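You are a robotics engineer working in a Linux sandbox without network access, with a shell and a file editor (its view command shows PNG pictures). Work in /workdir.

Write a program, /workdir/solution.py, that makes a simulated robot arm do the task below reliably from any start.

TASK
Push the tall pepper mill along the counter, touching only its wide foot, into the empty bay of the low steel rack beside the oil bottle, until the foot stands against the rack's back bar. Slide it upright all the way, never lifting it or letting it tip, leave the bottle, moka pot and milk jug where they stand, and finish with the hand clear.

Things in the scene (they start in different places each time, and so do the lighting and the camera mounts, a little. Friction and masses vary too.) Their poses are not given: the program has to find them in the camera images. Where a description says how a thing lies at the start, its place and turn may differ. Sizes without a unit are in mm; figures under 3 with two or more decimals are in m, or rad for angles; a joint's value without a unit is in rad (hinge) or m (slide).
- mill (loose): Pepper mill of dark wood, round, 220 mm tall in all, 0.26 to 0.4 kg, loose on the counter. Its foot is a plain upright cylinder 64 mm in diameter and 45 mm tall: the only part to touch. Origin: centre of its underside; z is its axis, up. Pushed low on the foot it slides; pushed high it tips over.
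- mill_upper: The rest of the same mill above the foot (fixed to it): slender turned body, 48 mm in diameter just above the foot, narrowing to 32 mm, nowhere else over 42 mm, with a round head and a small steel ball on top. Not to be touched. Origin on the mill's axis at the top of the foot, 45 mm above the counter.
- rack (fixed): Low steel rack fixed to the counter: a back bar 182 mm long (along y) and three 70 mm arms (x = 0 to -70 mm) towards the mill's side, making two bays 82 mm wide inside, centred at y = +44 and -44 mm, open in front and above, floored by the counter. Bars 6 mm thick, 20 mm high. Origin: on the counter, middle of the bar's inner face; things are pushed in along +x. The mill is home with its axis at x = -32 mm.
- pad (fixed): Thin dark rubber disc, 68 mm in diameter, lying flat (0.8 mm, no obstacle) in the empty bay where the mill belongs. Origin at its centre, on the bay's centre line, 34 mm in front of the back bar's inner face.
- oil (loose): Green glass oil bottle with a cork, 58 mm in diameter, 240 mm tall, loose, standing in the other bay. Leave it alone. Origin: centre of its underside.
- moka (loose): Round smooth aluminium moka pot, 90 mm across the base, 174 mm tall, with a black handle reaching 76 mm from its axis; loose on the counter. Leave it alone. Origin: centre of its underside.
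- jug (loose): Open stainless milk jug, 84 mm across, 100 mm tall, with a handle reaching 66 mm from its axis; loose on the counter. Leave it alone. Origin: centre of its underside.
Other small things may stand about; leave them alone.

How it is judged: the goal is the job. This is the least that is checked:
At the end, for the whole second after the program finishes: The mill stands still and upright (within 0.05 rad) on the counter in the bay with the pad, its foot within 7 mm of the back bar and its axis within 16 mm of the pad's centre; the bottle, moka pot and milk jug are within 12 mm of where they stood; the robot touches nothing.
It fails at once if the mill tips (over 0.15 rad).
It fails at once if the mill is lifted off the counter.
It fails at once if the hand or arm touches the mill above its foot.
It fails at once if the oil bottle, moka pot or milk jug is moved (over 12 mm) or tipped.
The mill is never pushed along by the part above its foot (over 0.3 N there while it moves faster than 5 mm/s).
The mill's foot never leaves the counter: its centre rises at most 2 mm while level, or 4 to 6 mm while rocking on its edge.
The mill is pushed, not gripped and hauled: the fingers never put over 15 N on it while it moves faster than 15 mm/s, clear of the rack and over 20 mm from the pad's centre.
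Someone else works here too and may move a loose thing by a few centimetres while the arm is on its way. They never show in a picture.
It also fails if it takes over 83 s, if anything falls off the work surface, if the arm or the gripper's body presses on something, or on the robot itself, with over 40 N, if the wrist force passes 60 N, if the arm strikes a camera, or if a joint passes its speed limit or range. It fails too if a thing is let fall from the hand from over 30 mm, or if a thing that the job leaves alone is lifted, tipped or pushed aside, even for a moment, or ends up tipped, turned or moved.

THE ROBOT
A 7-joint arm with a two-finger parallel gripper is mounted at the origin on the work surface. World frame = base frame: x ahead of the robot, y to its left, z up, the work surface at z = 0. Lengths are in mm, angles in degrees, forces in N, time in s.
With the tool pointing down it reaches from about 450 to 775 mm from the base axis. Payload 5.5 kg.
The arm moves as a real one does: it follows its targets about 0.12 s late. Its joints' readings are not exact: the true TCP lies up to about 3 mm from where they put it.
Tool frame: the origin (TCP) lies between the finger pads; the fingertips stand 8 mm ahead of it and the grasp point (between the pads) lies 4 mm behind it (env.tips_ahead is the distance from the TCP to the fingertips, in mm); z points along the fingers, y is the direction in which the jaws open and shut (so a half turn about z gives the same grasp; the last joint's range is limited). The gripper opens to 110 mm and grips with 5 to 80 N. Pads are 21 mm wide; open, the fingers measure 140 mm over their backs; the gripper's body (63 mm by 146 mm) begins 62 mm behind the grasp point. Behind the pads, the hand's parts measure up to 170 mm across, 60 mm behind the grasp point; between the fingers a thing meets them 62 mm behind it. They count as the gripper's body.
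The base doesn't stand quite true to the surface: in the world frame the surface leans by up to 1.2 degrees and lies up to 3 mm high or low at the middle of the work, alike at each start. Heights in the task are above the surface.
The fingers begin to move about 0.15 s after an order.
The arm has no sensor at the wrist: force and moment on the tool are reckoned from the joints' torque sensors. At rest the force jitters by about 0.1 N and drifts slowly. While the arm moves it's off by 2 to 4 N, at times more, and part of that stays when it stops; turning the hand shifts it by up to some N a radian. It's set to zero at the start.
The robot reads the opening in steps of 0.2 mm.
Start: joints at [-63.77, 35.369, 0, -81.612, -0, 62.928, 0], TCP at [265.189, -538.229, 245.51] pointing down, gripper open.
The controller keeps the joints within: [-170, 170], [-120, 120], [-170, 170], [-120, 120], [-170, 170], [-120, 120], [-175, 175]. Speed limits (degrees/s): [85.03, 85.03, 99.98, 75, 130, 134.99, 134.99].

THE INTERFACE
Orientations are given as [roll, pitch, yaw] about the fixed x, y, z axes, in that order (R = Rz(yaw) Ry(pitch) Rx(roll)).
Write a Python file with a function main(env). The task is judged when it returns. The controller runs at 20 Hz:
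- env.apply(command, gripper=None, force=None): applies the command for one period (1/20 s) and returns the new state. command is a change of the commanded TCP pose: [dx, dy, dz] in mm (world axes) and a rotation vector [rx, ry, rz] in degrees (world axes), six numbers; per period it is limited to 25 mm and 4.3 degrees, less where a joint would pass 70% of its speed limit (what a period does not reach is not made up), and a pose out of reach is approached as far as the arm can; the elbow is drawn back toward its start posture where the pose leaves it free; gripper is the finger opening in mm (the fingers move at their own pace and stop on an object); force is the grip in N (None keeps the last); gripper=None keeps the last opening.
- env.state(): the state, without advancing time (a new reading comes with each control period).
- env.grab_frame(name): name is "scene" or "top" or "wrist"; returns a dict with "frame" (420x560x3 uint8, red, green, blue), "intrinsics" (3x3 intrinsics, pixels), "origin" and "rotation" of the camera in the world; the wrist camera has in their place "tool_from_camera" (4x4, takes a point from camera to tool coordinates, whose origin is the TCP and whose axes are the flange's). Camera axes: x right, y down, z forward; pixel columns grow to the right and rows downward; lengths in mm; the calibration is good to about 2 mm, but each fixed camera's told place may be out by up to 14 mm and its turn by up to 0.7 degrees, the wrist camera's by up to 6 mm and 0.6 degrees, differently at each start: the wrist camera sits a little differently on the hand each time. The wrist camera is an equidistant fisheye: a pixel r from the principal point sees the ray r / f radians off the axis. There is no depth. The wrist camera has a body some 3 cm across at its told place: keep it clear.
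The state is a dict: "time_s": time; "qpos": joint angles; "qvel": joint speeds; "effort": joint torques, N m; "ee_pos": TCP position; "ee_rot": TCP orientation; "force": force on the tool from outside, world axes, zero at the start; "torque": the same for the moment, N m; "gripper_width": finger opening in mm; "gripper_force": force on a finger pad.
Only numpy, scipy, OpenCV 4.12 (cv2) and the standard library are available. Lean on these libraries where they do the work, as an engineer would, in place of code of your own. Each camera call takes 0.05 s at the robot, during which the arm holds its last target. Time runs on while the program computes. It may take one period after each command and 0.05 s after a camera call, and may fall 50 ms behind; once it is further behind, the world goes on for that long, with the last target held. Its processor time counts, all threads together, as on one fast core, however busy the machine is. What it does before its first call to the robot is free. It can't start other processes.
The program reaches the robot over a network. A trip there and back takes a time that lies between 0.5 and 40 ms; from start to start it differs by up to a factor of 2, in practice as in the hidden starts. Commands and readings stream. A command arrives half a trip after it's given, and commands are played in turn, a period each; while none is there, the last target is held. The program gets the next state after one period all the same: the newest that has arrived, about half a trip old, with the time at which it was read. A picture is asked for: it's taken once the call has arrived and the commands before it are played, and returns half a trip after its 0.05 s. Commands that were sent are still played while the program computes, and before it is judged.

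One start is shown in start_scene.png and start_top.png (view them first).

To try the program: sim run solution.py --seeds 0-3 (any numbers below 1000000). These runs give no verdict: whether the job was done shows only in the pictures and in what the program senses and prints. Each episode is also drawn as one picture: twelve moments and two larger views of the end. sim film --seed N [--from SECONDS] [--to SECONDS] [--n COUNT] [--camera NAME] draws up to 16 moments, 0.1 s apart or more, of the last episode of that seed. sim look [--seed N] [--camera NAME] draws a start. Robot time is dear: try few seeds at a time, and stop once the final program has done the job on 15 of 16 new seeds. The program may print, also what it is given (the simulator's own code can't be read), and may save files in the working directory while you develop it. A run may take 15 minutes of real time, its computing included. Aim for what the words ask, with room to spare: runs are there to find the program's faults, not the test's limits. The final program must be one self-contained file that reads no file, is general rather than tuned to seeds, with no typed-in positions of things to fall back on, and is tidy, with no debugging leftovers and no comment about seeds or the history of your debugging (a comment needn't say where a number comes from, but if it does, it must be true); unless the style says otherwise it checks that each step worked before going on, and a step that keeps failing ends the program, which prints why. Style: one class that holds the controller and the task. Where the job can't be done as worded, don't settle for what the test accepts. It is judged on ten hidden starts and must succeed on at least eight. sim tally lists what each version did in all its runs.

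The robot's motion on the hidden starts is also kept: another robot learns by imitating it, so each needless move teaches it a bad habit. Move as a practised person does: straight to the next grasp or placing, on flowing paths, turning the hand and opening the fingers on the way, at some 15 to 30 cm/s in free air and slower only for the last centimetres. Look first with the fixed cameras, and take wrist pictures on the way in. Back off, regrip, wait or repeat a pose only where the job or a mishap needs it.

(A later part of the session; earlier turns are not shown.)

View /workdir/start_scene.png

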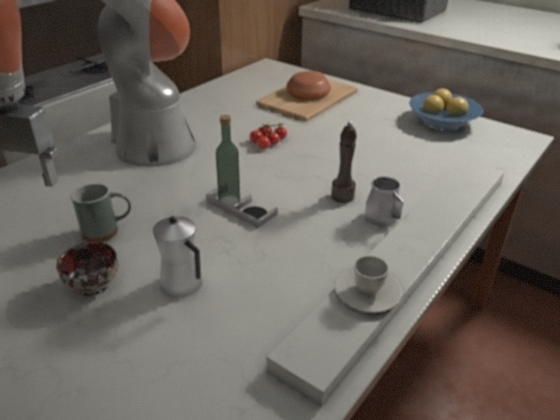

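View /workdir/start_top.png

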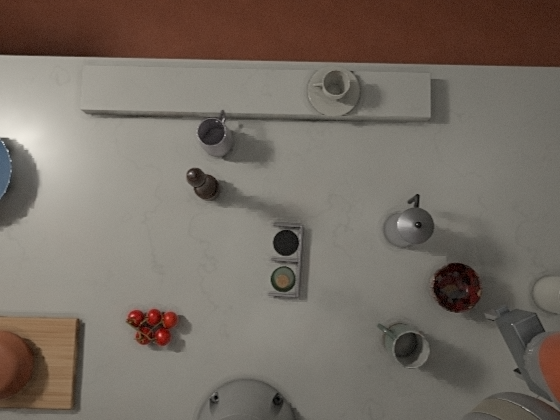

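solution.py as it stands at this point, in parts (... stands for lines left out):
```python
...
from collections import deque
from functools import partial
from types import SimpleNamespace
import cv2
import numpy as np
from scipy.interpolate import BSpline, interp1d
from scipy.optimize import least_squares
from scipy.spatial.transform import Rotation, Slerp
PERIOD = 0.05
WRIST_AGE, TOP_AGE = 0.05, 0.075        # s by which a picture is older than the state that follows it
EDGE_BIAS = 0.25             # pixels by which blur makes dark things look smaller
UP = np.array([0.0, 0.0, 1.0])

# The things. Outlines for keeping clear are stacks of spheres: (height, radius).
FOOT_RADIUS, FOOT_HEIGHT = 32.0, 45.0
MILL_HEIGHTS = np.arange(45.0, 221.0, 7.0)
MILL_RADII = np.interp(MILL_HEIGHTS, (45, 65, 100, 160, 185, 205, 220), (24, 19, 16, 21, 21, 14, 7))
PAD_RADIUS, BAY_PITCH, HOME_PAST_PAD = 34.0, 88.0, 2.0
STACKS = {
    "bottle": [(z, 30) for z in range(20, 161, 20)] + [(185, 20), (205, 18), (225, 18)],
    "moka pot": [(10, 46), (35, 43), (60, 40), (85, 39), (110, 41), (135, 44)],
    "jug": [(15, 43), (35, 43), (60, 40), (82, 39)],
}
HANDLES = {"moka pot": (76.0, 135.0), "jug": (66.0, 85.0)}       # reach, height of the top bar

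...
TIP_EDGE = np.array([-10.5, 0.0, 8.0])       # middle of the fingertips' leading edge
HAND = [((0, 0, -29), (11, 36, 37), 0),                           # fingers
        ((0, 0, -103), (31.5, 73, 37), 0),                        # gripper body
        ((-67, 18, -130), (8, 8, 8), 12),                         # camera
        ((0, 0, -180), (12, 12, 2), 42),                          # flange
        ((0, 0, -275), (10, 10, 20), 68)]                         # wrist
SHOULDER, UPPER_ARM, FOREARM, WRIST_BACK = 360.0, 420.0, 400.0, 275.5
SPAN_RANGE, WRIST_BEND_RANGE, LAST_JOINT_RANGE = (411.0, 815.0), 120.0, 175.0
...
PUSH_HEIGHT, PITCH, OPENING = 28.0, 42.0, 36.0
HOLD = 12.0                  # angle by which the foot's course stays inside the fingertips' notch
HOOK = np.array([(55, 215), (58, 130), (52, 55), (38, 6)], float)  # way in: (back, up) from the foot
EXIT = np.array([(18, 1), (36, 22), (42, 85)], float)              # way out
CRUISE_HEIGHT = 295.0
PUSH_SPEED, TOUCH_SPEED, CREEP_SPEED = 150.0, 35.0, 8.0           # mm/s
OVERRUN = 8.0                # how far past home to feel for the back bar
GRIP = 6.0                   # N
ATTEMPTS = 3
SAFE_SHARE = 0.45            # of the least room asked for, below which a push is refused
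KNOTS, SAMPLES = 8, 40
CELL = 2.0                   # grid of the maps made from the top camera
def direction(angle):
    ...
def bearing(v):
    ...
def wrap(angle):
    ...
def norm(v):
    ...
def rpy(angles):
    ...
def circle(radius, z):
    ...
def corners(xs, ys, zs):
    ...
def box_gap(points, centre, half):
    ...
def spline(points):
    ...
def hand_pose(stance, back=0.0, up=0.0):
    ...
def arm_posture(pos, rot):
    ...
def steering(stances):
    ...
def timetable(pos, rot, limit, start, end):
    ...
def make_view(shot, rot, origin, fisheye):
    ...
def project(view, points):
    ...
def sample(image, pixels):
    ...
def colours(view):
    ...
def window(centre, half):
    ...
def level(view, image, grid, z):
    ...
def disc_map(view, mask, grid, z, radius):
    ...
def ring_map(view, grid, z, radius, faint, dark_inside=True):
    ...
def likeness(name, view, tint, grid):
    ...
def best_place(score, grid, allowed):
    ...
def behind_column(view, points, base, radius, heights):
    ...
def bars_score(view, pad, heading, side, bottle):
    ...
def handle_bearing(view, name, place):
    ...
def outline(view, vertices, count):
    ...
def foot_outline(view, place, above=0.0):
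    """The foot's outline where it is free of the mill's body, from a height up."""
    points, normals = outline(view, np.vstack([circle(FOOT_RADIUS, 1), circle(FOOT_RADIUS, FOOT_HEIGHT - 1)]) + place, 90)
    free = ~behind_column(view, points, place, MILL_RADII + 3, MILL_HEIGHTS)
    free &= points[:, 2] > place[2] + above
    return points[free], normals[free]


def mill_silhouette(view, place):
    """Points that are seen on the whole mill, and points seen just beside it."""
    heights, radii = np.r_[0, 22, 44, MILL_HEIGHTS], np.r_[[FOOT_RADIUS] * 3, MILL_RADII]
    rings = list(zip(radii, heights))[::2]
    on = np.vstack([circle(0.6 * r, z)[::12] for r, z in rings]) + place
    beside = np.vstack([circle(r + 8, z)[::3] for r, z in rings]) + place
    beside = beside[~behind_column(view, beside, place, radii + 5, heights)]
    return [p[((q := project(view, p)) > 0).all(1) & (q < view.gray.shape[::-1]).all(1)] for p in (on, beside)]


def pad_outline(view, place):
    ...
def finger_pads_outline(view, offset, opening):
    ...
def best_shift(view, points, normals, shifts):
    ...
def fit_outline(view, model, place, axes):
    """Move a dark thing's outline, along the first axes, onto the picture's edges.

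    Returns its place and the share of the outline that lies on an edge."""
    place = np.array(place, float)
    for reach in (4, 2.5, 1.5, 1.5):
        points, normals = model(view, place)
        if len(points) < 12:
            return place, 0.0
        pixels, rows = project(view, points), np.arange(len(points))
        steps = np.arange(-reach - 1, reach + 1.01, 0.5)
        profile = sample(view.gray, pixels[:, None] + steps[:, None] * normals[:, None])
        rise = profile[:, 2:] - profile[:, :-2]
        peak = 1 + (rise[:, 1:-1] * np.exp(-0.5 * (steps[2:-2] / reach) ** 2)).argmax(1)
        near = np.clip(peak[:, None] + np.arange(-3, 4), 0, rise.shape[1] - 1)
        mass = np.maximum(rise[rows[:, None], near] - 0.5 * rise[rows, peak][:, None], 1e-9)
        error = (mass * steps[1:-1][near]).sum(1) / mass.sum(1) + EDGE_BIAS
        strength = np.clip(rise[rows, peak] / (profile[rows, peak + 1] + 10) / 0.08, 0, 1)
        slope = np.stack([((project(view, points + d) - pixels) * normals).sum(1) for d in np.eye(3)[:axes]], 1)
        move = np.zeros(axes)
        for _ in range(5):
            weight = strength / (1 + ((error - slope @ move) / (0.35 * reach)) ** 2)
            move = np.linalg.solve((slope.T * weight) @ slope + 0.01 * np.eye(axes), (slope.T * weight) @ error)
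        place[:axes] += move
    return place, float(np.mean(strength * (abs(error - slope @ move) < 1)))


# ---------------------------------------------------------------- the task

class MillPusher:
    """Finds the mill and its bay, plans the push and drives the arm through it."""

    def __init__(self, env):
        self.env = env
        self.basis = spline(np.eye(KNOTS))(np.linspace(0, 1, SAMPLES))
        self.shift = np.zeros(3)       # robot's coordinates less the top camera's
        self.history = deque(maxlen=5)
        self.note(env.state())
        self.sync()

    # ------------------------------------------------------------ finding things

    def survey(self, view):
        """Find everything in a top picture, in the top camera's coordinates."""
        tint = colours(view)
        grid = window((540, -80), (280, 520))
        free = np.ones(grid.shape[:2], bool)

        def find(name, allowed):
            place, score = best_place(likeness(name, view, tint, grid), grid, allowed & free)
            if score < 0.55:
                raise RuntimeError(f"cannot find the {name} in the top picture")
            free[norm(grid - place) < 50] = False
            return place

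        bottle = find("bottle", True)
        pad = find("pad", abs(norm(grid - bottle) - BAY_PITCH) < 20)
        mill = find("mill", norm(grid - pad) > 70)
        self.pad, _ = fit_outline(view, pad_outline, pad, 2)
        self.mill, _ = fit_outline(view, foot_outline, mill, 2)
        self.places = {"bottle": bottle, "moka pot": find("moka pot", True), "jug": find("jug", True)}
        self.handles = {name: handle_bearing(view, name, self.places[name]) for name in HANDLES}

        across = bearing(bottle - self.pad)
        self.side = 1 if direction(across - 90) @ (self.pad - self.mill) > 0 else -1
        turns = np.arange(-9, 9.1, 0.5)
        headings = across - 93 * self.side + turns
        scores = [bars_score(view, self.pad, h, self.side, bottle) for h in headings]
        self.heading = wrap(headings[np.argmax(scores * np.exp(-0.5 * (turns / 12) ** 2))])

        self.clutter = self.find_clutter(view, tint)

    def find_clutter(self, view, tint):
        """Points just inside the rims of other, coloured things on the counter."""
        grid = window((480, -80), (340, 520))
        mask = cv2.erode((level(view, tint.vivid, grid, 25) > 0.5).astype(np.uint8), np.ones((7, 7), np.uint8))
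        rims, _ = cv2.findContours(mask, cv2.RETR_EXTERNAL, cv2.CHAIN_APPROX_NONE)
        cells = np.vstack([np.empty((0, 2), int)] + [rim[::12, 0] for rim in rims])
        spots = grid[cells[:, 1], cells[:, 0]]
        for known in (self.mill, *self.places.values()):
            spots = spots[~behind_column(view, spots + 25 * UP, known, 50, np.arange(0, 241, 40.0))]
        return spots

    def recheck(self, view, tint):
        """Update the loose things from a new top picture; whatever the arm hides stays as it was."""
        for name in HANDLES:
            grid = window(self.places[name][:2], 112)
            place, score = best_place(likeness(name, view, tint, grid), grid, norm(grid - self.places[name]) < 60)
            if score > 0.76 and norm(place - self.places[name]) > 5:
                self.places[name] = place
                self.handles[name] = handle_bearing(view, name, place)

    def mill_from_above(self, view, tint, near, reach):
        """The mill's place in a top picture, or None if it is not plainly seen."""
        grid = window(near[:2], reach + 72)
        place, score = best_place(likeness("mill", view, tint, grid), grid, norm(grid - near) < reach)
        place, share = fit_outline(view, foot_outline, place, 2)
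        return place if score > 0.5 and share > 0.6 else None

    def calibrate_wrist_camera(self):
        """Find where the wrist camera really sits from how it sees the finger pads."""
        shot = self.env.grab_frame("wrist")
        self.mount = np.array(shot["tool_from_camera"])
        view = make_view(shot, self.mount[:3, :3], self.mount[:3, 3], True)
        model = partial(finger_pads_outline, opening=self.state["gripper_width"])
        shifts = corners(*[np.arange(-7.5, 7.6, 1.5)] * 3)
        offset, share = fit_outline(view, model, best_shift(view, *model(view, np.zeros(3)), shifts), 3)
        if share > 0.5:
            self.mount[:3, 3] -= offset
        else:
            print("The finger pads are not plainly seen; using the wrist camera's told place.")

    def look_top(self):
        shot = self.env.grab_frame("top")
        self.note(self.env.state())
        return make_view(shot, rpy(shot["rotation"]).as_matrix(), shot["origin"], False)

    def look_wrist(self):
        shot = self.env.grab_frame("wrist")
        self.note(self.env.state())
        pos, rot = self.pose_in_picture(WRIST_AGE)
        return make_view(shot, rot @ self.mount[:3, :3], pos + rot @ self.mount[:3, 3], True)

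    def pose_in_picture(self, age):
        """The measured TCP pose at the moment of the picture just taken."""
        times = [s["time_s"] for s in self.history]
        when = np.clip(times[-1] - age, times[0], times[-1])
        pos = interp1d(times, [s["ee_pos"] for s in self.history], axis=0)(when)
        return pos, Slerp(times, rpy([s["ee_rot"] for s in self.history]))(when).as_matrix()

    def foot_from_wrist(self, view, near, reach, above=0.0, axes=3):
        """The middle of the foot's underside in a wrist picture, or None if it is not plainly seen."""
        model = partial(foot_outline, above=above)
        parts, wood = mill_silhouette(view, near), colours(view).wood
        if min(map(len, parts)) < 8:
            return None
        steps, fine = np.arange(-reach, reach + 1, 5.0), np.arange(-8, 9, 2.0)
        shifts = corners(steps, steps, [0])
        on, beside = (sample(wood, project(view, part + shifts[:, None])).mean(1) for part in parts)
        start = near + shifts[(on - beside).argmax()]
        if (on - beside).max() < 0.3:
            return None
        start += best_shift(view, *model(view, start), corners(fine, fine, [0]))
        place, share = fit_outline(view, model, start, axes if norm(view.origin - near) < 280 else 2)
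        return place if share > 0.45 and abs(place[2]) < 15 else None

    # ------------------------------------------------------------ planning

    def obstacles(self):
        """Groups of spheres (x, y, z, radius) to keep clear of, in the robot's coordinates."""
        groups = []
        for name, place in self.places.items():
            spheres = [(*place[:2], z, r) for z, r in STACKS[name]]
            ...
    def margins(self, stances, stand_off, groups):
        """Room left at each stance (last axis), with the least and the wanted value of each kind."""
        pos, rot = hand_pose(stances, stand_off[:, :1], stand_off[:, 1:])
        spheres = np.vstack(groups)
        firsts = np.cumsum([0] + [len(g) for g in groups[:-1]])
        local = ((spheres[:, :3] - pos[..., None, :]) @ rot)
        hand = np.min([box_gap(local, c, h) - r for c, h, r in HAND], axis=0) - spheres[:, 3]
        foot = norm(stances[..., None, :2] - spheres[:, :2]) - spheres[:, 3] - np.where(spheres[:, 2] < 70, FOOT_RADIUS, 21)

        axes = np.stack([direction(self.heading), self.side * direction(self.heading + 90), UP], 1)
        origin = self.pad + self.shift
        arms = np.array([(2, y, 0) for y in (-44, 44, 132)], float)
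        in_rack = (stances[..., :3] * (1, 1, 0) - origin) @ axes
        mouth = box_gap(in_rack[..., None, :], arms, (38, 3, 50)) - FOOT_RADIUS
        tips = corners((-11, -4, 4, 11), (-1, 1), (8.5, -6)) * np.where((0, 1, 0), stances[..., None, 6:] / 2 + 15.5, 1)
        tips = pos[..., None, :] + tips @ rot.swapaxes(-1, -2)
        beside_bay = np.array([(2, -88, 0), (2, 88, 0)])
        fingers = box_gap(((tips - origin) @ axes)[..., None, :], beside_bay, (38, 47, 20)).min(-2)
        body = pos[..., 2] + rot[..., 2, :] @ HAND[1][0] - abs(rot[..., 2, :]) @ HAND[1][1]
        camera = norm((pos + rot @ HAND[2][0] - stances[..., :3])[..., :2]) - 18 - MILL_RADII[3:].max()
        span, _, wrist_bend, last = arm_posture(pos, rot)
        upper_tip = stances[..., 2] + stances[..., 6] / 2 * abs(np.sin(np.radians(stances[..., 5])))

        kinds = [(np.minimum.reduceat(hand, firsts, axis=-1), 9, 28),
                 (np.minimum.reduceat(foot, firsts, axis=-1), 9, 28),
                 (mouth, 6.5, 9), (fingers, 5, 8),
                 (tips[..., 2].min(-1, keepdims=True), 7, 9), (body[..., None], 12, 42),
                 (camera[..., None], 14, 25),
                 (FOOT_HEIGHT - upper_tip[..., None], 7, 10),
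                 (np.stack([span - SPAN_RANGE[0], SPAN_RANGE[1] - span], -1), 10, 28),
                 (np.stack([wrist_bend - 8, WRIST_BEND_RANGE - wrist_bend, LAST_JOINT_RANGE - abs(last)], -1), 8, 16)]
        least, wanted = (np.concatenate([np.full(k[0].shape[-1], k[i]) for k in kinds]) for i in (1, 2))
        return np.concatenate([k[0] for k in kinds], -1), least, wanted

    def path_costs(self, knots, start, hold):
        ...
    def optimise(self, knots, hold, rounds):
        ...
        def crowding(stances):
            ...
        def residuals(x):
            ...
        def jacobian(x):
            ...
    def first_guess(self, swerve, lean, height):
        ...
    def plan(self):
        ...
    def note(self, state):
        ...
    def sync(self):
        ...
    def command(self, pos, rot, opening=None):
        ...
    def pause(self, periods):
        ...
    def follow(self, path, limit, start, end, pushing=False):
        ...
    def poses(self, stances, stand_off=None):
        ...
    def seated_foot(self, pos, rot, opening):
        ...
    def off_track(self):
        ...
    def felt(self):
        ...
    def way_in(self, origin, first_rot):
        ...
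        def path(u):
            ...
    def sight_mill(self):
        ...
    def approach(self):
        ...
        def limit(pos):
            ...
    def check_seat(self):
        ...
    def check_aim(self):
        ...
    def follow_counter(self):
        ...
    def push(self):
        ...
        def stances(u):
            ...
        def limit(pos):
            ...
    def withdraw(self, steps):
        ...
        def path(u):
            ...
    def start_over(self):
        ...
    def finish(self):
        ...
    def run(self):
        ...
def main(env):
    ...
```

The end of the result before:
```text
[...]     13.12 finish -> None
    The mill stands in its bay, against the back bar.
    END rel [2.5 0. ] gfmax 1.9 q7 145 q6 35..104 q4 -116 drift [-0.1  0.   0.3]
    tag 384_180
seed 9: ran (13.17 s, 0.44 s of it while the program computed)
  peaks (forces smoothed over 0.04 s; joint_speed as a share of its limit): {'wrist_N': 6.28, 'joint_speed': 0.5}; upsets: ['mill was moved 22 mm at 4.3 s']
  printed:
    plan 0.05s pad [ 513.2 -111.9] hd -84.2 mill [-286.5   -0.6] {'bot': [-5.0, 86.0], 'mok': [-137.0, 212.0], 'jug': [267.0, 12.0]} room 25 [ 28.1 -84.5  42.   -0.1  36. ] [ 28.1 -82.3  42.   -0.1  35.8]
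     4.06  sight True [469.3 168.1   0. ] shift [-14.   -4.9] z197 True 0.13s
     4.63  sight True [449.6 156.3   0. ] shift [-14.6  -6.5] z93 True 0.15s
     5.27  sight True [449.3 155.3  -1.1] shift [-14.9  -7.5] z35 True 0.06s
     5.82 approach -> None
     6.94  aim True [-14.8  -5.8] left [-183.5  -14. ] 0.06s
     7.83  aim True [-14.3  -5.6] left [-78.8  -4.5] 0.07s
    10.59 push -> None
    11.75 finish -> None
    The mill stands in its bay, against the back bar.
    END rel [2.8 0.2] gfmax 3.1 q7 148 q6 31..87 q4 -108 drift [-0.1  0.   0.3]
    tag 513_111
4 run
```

```bash
cd /workdir/dev; cat > gt.py <<'E'
import sys,glob,pickle,cv2; sys.path.insert(0,'..')
import solution as S, numpy as np, fake
from functools import partial
np.set_printoptions(precision=1,suppress=True,linewidth=200)
def whole(view,place):
    P,N=S.foot_outline(view,place)
    head=np.vstack([S.circle(r,z) for z,r in HEAD])+place
    p,n=S.outline(view,head,60); keep=~S.behind_column(view,p,place,np.r_[[35]*3,S.MILL_RADII[:14]+3],np.r_[0,22,44,S.MILL_HEIGHTS[:14]])
    return np.vstack([P,p[keep]]),np.vstack([N,n[keep]])
HEAD=[(155,20.5),(168,19.5),(180,21),(195,17),(205,11)]
ims=[];E=[]
for f in sorted(glob.glob('data/r_*.pkl')):
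    log,pics,d=pickle.load(open(f,'rb')); m=S.MillPusher(fake.Env()); m.__dict__.update(d)
    if log[-1][2]!='finish': continue
    A=np.c_[S.direction(m.heading),S.direction(m.heading+90)]
    n,shot,st,i=[p for p in pics if p[0]=='wrist'][-1]; m.history=[l[1] for l in log[i-4:i]]+[st]
    pos,rot=m.pose_in_picture(.05); v=S.make_view(shot,rot@m.mount[:3,:3],pos+rot@m.mount[:3,3],True)
    h=m.pad+m.shift; h[2]=m.counter; foot=m.foot_from_wrist(v,h+2*A[:,0],30,above=25,axes=2)
    if foot is None: print(f,'no foot'); foot=h+2*A[:,0]
    def arc(view,p):
        P,N=S.pad_outline(view,p); k=~S.behind_column(view,P,foot,31.5,np.arange(1,46,4.)); k&=(P-p)@A[:,0]<5; return P[k],N[k]
    pad,q=S.fit_outline(v,arc,foot-2*A[:,0],2); true=(pad-m.pad)*[1,1,0]
    K=5; im=cv2.resize(shot['frame'][...,::-1].copy(),None,fx=K,fy=K,interpolation=cv2.INTER_CUBIC)
    for p in S.project(v,np.vstack([arc(v,pad)[0],S.foot_outline(v,foot,25)[0]])): cv2.circle(im,tuple(((p+.5)*K).astype(int).tolist()),1,(0,255,0),-1)
    ims.append(cv2.getRectSubPix(im,(480,480),tuple(S.project(v,foot+[0,0,15])*K)))
    print(f,'mill-pad',(foot-pad)@A,'q %.2f'%q,'used shift err',(m.shift-true)@A)
    for n,shot,st,i in pics:
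        if n=='top' and i and log[i-1][2]=='push':
            m.history=[l[1] for l in log[i-4:i]]+[st]; g=m.seated_foot(*m.pose_in_picture(.05),st['gripper_width'])*[1,1,0]
            v=S.make_view(shot,S.rpy(shot['rotation']).as_matrix(),shot['origin'],False); o=[]
            for model in(S.foot_outline,whole):
                p,q=S.fit_outline(v,model,g-m.shift,2); o+=[(g-p-true)@A,q]
            print('    left %4.0f'%((g-pad)@A[:,0]),'foot',o[0],'%.2f'%o[1],'whole',o[2],'%.2f'%o[3]); 
            if (g-pad)@A[:,0]>-130: E.append(np.r_[o[0],o[2]])
print(np.mean(E,0),np.std(E,0))
ims+=[ims[0]*0]*12; cv2.imwrite('o.png',cv2.convertScaleAbs(np.vstack([np.hstack(ims[r*4:r*4+4]) for r in range(3)]),alpha=1.5))
E
python3 gt.py
```

View /workdir/dev/o.png

```text
data/r_384_180.pkl mill-pad [ 1.4 -0.7] q 0.72 used shift err [-1.2 -0.7]
    left -245 foot [ 2.  -2.1] 1.00 whole [ 1.5 -2. ] 0.88
    left  -89 foot [ 1.2 -0.6] 1.00 whole [ 1.2 -0.6] 1.00
data/r_452_46.pkl mill-pad [ 3.2 -3.3] q 0.94 used shift err [ 2.3 -3.1]
    left -101 foot [ 3.4 -4.4] 0.86 whole [ 2.8 -3.9] 0.71
    left  -72 foot [ 2.9 -4.2] 0.97 whole [ 2.5 -3.8] 0.80
data/r_467_88.pkl mill-pad [ 2.2 -0. ] q 0.92 used shift err [-0.1 -0.2]
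    left -203 foot [0.4 0.2] 0.91 whole [0.6 0.2] 0.81
    left  -92 foot [ 3.  -1.2] 0.97 whole [ 2.6 -1.1] 0.77
data/r_468_215.pkl mill-pad [ 2.2 -0.3] q 0.97 used shift err [-1.4 -0.5]
    left -244 foot [ 2.6 -0. ] 0.92 whole [1.6 1.3] 0.84
    left  -91 foot [-0.1 -1. ] 1.00 whole [ 0.2 -0.1] 0.86
data/r_513_111.pkl mill-pad [ 1.8 -1.6] q 0.95 used shift err [-1.  -1.8]
    left -199 foot [ 1.9 -1.5] 0.92 whole [ 1.2 -1.3] 0.83
    left  -91 foot [ 1.9 -0.9] 0.95 whole [ 1.7 -0.6] 0.91
data/r_588_91.pkl mill-pad [ 2.7 -4.5] q 0.94 used shift err [ 1.2 -5.2]
    left -185 foot [ 6.4 -5.8] 0.69 whole [ 0.7 -0.7] 0.77
    left  -94 foot [ 2.4 -5.1] 0.95 whole [ 2.  -4.2] 0.76
data/r_608_43.pkl mill-pad [ 2.  -0.3] q 0.97 used shift err [-0.5 -0.3]
    left -109 foot [0.2 2.1] 0.75 whole [-0.5  2.3] 0.83
    left  -78 foot [0.6 1.7] 0.57 whole [-0.1  2. ] 0.71
data/r_691_170.pkl mill-pad [2.6 0.6] q 0.32 used shift err [-2.1 -0.4]
    left -174 foot [0.1 4.4] 0.95 whole [-0.9  4.4] 0.84
    left  -88 foot [ 0.4 -0.4] 0.80 whole [0.  1.5] 0.62
[ 1.6 -1.4  1.3 -0.9] [1.2 2.3 1.2 2.3]
```

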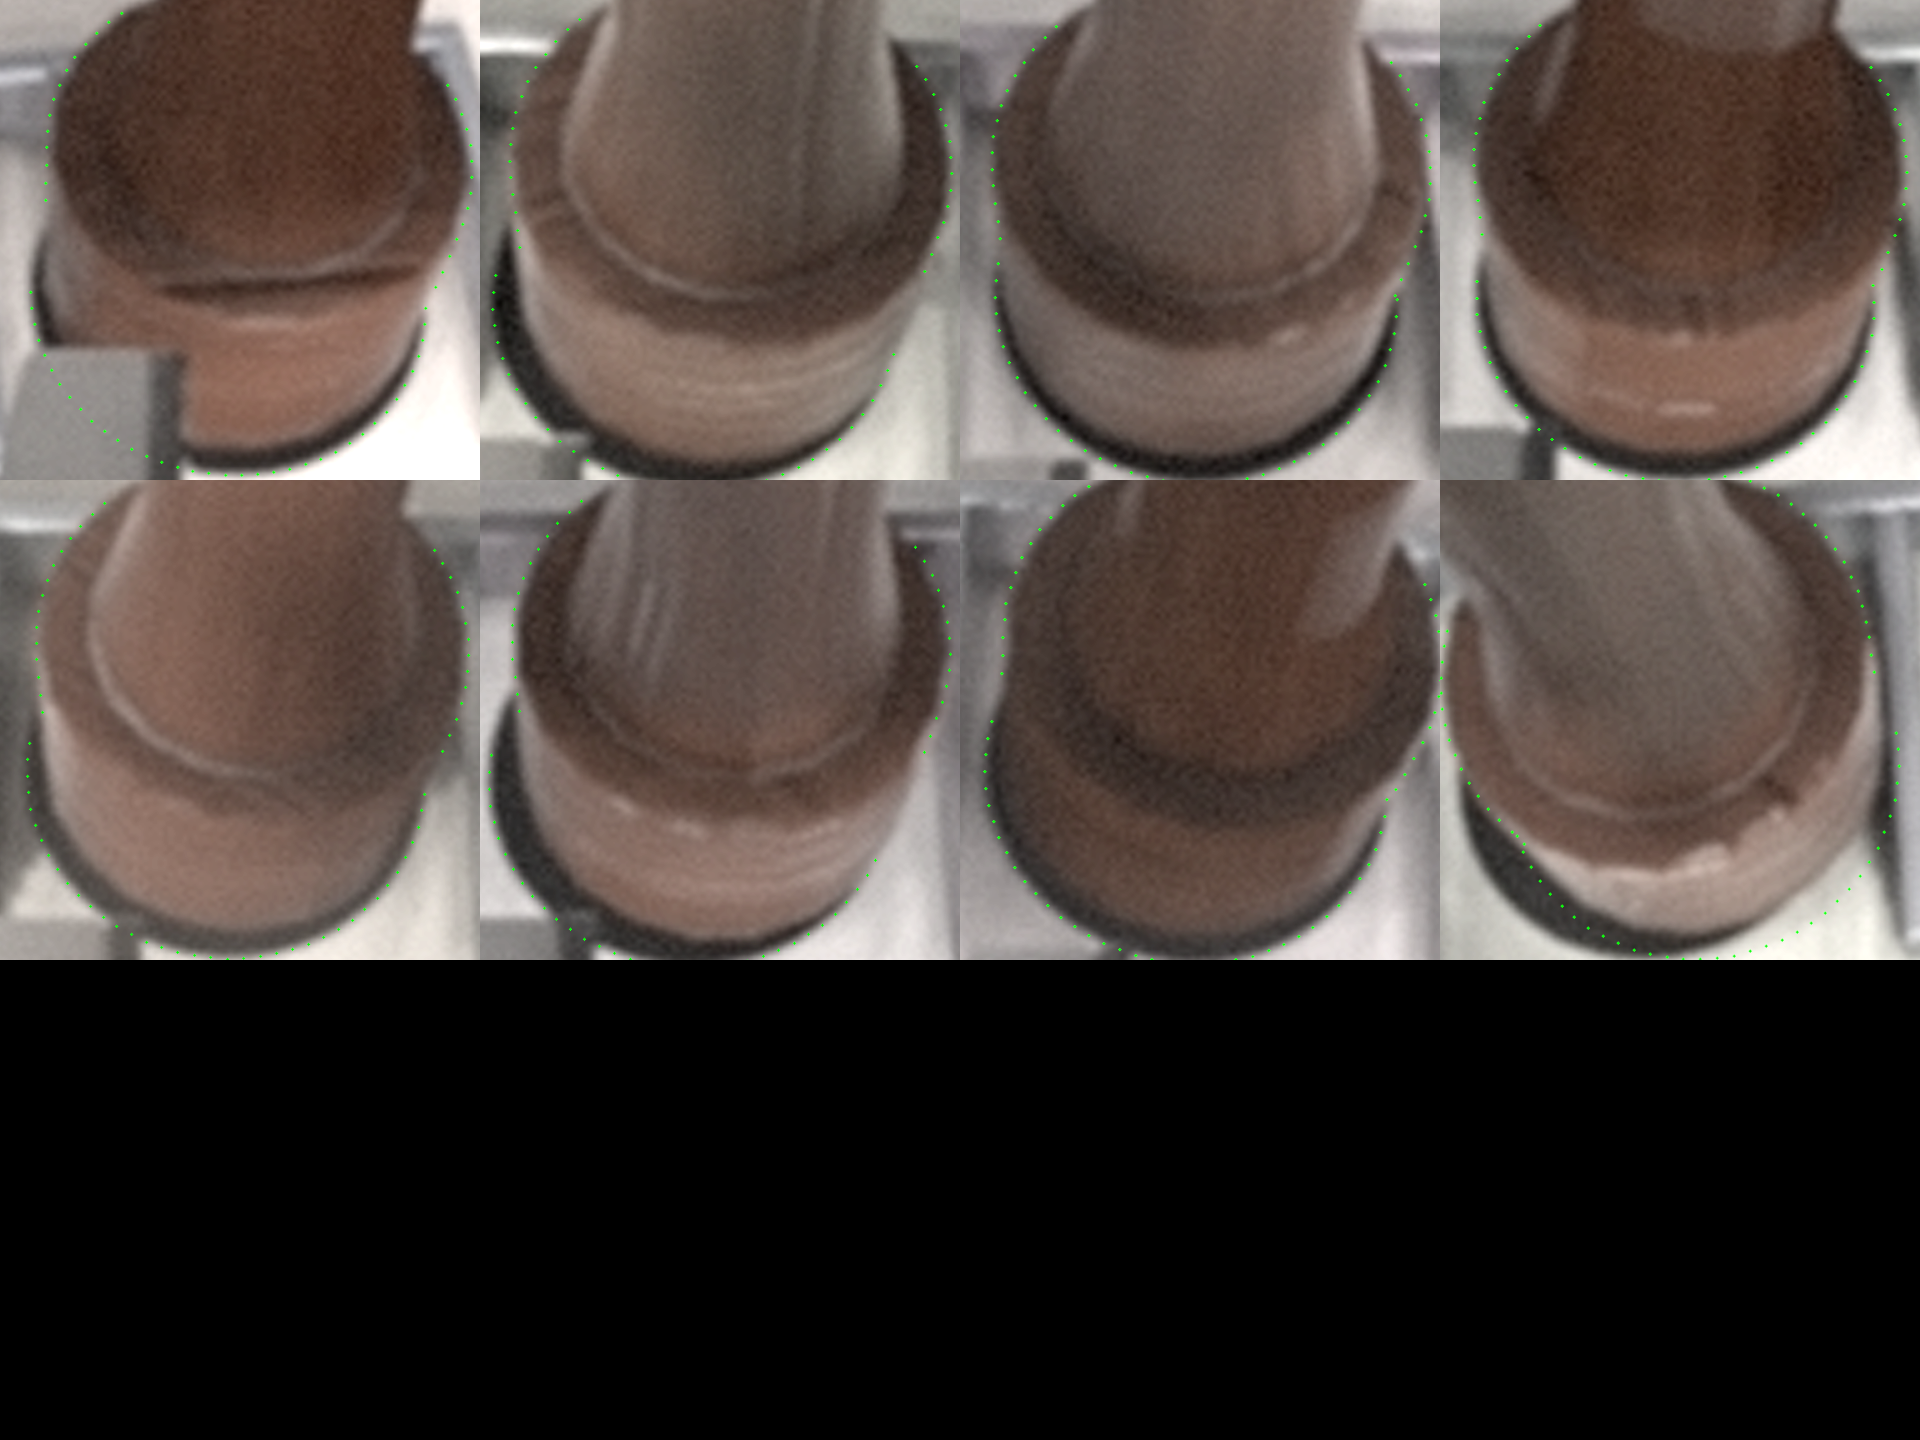

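```bash
cd /workdir; python3 - <<'E'
s=open('solution.py').read()
def rep(a,b):
    global s
    assert s.count(a)==1,a
    s=s.replace(a,b)
rep("    heights, radii = np.r_[0, 22, 44, MILL_HEIGHTS], np.r_[[FOOT_RADIUS] * 3, MILL_RADII]\n    rings = list(zip(radii, heights))[::2]","    rings = list(zip(MILL_RADII, MILL_HEIGHTS))[::2]")
rep("radii + 5, heights)]","MILL_RADII + 5, MILL_HEIGHTS)]")
rep('''MILL_HEIGHTS = np.arange(45.0, 221.0, 7.0)
MILL_RADII = np.interp(MILL_HEIGHTS, (45, 65, 100, 160, 185, 205, 220), (24, 19, 16, 21, 21, 14, 7))
''','''MILL_HEIGHTS = np.r_[0, 11, 22, 33, 44, 46:221:7]
MILL_RADII = np.interp(MILL_HEIGHTS, (44, 46, 65, 100, 155, 180, 195, 205, 220), (32, 24, 19, 16, 20.5, 21, 17, 11, 7))
BODY, HEAD = MILL_HEIGHTS > FOOT_HEIGHT, MILL_HEIGHTS > 150
''')
rep("MILL_RADII + 3, MILL_HEIGHTS)","MILL_RADII[BODY] + 3, MILL_HEIGHTS[BODY])")
rep("MILL_RADII[3:].max()","MILL_RADII[HEAD].max()")
rep('''def mill_silhouette(''','''def top_outline(view, place):
    """The outlines of the head and the foot's upper rim; from above, the foot's wall mirrors the counter."""
    head = np.vstack([circle(r, z) for r, z in zip(MILL_RADII[HEAD][:-2], MILL_HEIGHTS[HEAD])])
    points, normals = outline(view, head + place, 60)
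    free = ~behind_column(view, points, place, MILL_RADII[~HEAD] + 1, MILL_HEIGHTS[~HEAD])
    return tuple(np.vstack(pair) for pair in zip((points[free], normals[free]), foot_outline(view, place, 35)))


def mill_silhouette(''')
rep('''    # ------------------------------------------------------------ planning
''','''    def pad_from_wrist(self, view, foot):
        """The pad's place from what a wrist picture shows of its rim, or None if that is too little."""
        near = self.pad + self.shift + foot[2] * UP
        axes = self.bay_axes()

        def model(view, place):
            points, normals = pad_outline(view, place)
            rays = (view.origin - points) / (view.origin - points)[:, 2:]
            crossing = (points + np.array([7, 14, 22])[:, None, None] * rays - near) @ axes
            hidden = (box_gap(crossing[..., None, :], ARMS, (38, 5, 30)) < 0).any((0, 2))
            hidden |= behind_column(view, points, foot, MILL_RADII + 2, MILL_HEIGHTS)
            hidden |= behind_column(view, points, self.places["bottle"] + self.shift, 34, np.arange(0, 200, 20.0))
            pixels = project(view, points)
            hidden |= ((pixels < 8) | (pixels > np.subtract(view.gray.shape[::-1], 8))).any(1)
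            return points[~hidden], normals[~hidden]

        steps = np.arange(-8, 8.1, 1.0)
        best, best_score = None, 0.0
        for side in (-6, 0, 6):
            points, normals = model(view, near + side * axes[:, 1])
        shifts = corners(steps[::2] / 2, steps, [0]) @ axes.T
        points, normals = model(view, near)
        if len(points) < 12:
            return None
        place, share = fit_outline(view, model, near + best_shift(view, points, normals, shifts), 2)
        self.dbg = (model(view, place), share)
        return place if share > 0.75 else None

    def bay_axes(self):
        """Columns: into the bay, towards the bottle's bay, up."""
        return np.stack([direction(self.heading), self.side * direction(self.heading + 90), UP], 1)

    # ------------------------------------------------------------ planning
''')
rep('''        axes = np.stack([direction(self.heading), self.side * direction(self.heading + 90), UP], 1)
        origin = self.pad + self.shift
        arms = np.array([(2, y, 0) for y in (-44, 44, 132)], float)
''','''        axes, origin = self.bay_axes(), self.pad + self.shift
''')
rep("in_rack[..., None, :], arms,","in_rack[..., None, :], ARMS,")
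rep("STACKS = {","ARMS = np.array([(2, y, 0) for y in (-44, 44, 132)], float)      # middles of the rack's arms, from the pad\nSTACKS = {")
open('solution.py','w').write(s)
s=open('dev/gt.py').read()
s=s.replace("pad,q=S.fit_outline(v,arc,foot-2*A[:,0],2)","pad,q=max((S.fit_outline(v,arc,foot-2*A[:,0]+k*A[:,1],2) for k in(-6,-3,0,3,6,8)),key=lambda r:r[1])")
s=s.replace("in(S.foot_outline,whole)","in(S.foot_outline,S.top_outline)").replace("ims.append(cv2.getRectSubPix(im,(480","(cv2.getRectSubPix(im,(480")
s=s.replace("        if n=='top' and i","""        if n=='wrist' and i and log[i-1][2]=='push':
            m.history=[l[1] for l in log[i-4:i]]+[st]; pos,rot=m.pose_in_picture(.05); v=S.make_view(shot,rot@m.mount[:3,:3],pos+rot@m.mount[:3,3],True)
            g=m.seated_foot(pos,rot,st['gripper_width']); g[2]=m.counter; m.dbg=None; p=m.pad_from_wrist(v,g)
            if m.dbg:
                print('    left %4.0f'%((g-pad)@A[:,0]),'WRIST',None if p is None else (p-pad)@A,len(m.dbg[0][0]),'%.2f'%m.dbg[1])
                K=3; im=cv2.resize(shot['frame'][...,::-1].copy(),None,fx=K,fy=K,interpolation=cv2.INTER_CUBIC)
                for p in S.project(v,m.dbg[0][0]): cv2.circle(im,tuple(((p+.5)*K).astype(int).tolist()),1,(0,255,0),-1)
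                ims.append(cv2.getRectSubPix(im,(480,480),tuple(S.project(v,pad)*K)))
        if n=='top' and i""")
open('dev/gt.py','w').write(s)
E
cd dev; python3 gt.py
```

View /workdir/dev/o.png

```text
data/r_384_180.pkl mill-pad [ 1.4 -0.7] q 0.72 used shift err [-1.2 -0.7]
    left -245 foot [ 2.  -2.1] 1.00 whole [ 0.3 -2.3] 0.86
    left -213 WRIST [ 0.  -3.4] 24 0.96
    left  -89 foot [ 1.2 -0.6] 1.00 whole [ 1.2 -0.8] 1.00
    left  -56 WRIST [ 0.3 -0.9] 21 1.00
data/r_452_46.pkl mill-pad [ 3.2 -3.3] q 0.94 used shift err [ 2.3 -3.1]
    left -131 WRIST [ 2.3 -3.1] 64 0.98
    left -101 foot [ 3.4 -4.4] 0.86 whole [-1.3 -1.7] 1.00
    left  -72 foot [ 2.9 -4.2] 0.97 whole [-0.6 -2. ] 0.87
    left  -54 WRIST [ 2.9 -0.6] 26 0.99
    left  -49 WRIST [ 2.4 -0.5] 26 0.96
data/r_467_88.pkl mill-pad [ 2.2 -0. ] q 0.92 used shift err [-0.1 -0.2]
    left -203 foot [0.4 0.2] 0.91 whole [0.7 0.1] 0.73
    left -174 WRIST [ 2.8 -1.6] 19 1.00
    left  -92 foot [ 3.  -1.2] 0.97 whole [-0.1  0. ] 0.98
    left  -59 WRIST [ 1.9 -0.8] 15 1.00
data/r_468_215.pkl mill-pad [ 2.2 -0.3] q 0.97 used shift err [-1.4 -0.5]
    left -244 foot [ 2.6 -0. ] 0.92 whole [0.7 1.9] 0.90
    left  -91 foot [-0.1 -1. ] 1.00 whole [0.4 0.8] 1.00
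data/r_513_111.pkl mill-pad [ 1.8 -1.6] q 0.95 used shift err [-1.  -1.8]
    left -260 WRIST None 7 0.00
    left -199 foot [ 1.9 -1.5] 0.92 whole [-0.7 -0.9] 0.90
    left -163 WRIST [ 3.8 -0.7] 20 1.00
    left  -91 foot [ 1.9 -0.9] 0.95 whole [0.8 0. ] 0.95
    left  -59 WRIST [ 1.6 -0.3] 14 1.00
data/r_588_91.pkl mill-pad [ 2.7 -4.5] q 0.94 used shift err [ 1.2 -5.2]
    left -230 WRIST [ 2.  -1.4] 14 1.00
    left -185 foot [ 6.4 -5.8] 0.69 whole [ 1.5 -1.8] 0.88
    left -146 WRIST [ 2.1 -1. ] 20 1.00
    left  -94 foot [ 2.4 -5.1] 0.95 whole [ 0.8 -0.7] 0.92
data/r_608_43.pkl mill-pad [ 2.  -0.3] q 0.97 used shift err [-0.5 -0.3]
    left -117 WRIST [1.1 0.3] 41 1.00
    left -109 foot [0.2 2.2] 0.75 whole [-1.4  2.4] 0.83
    left  -78 foot [0.6 1.7] 0.58 whole [-0.7  2. ] 0.78
data/r_691_170.pkl mill-pad [ 2.4 -8.1] q 1.00 used shift err [-2.3 -9.1]
    left -174 foot [-0.1 -4.3] 0.92 whole [-1.9 -3.8] 0.91
    left -147 WRIST None 16 0.54
    left  -88 foot [ 0.2 -9. ] 0.80 whole [-2.4 -3.3] 0.86
    left  -62 WRIST [ 1. -1.] 42 1.00
[ 1.6 -2.2 -0.3 -0.3] [1.2 3.2 1.1 1.7]
```

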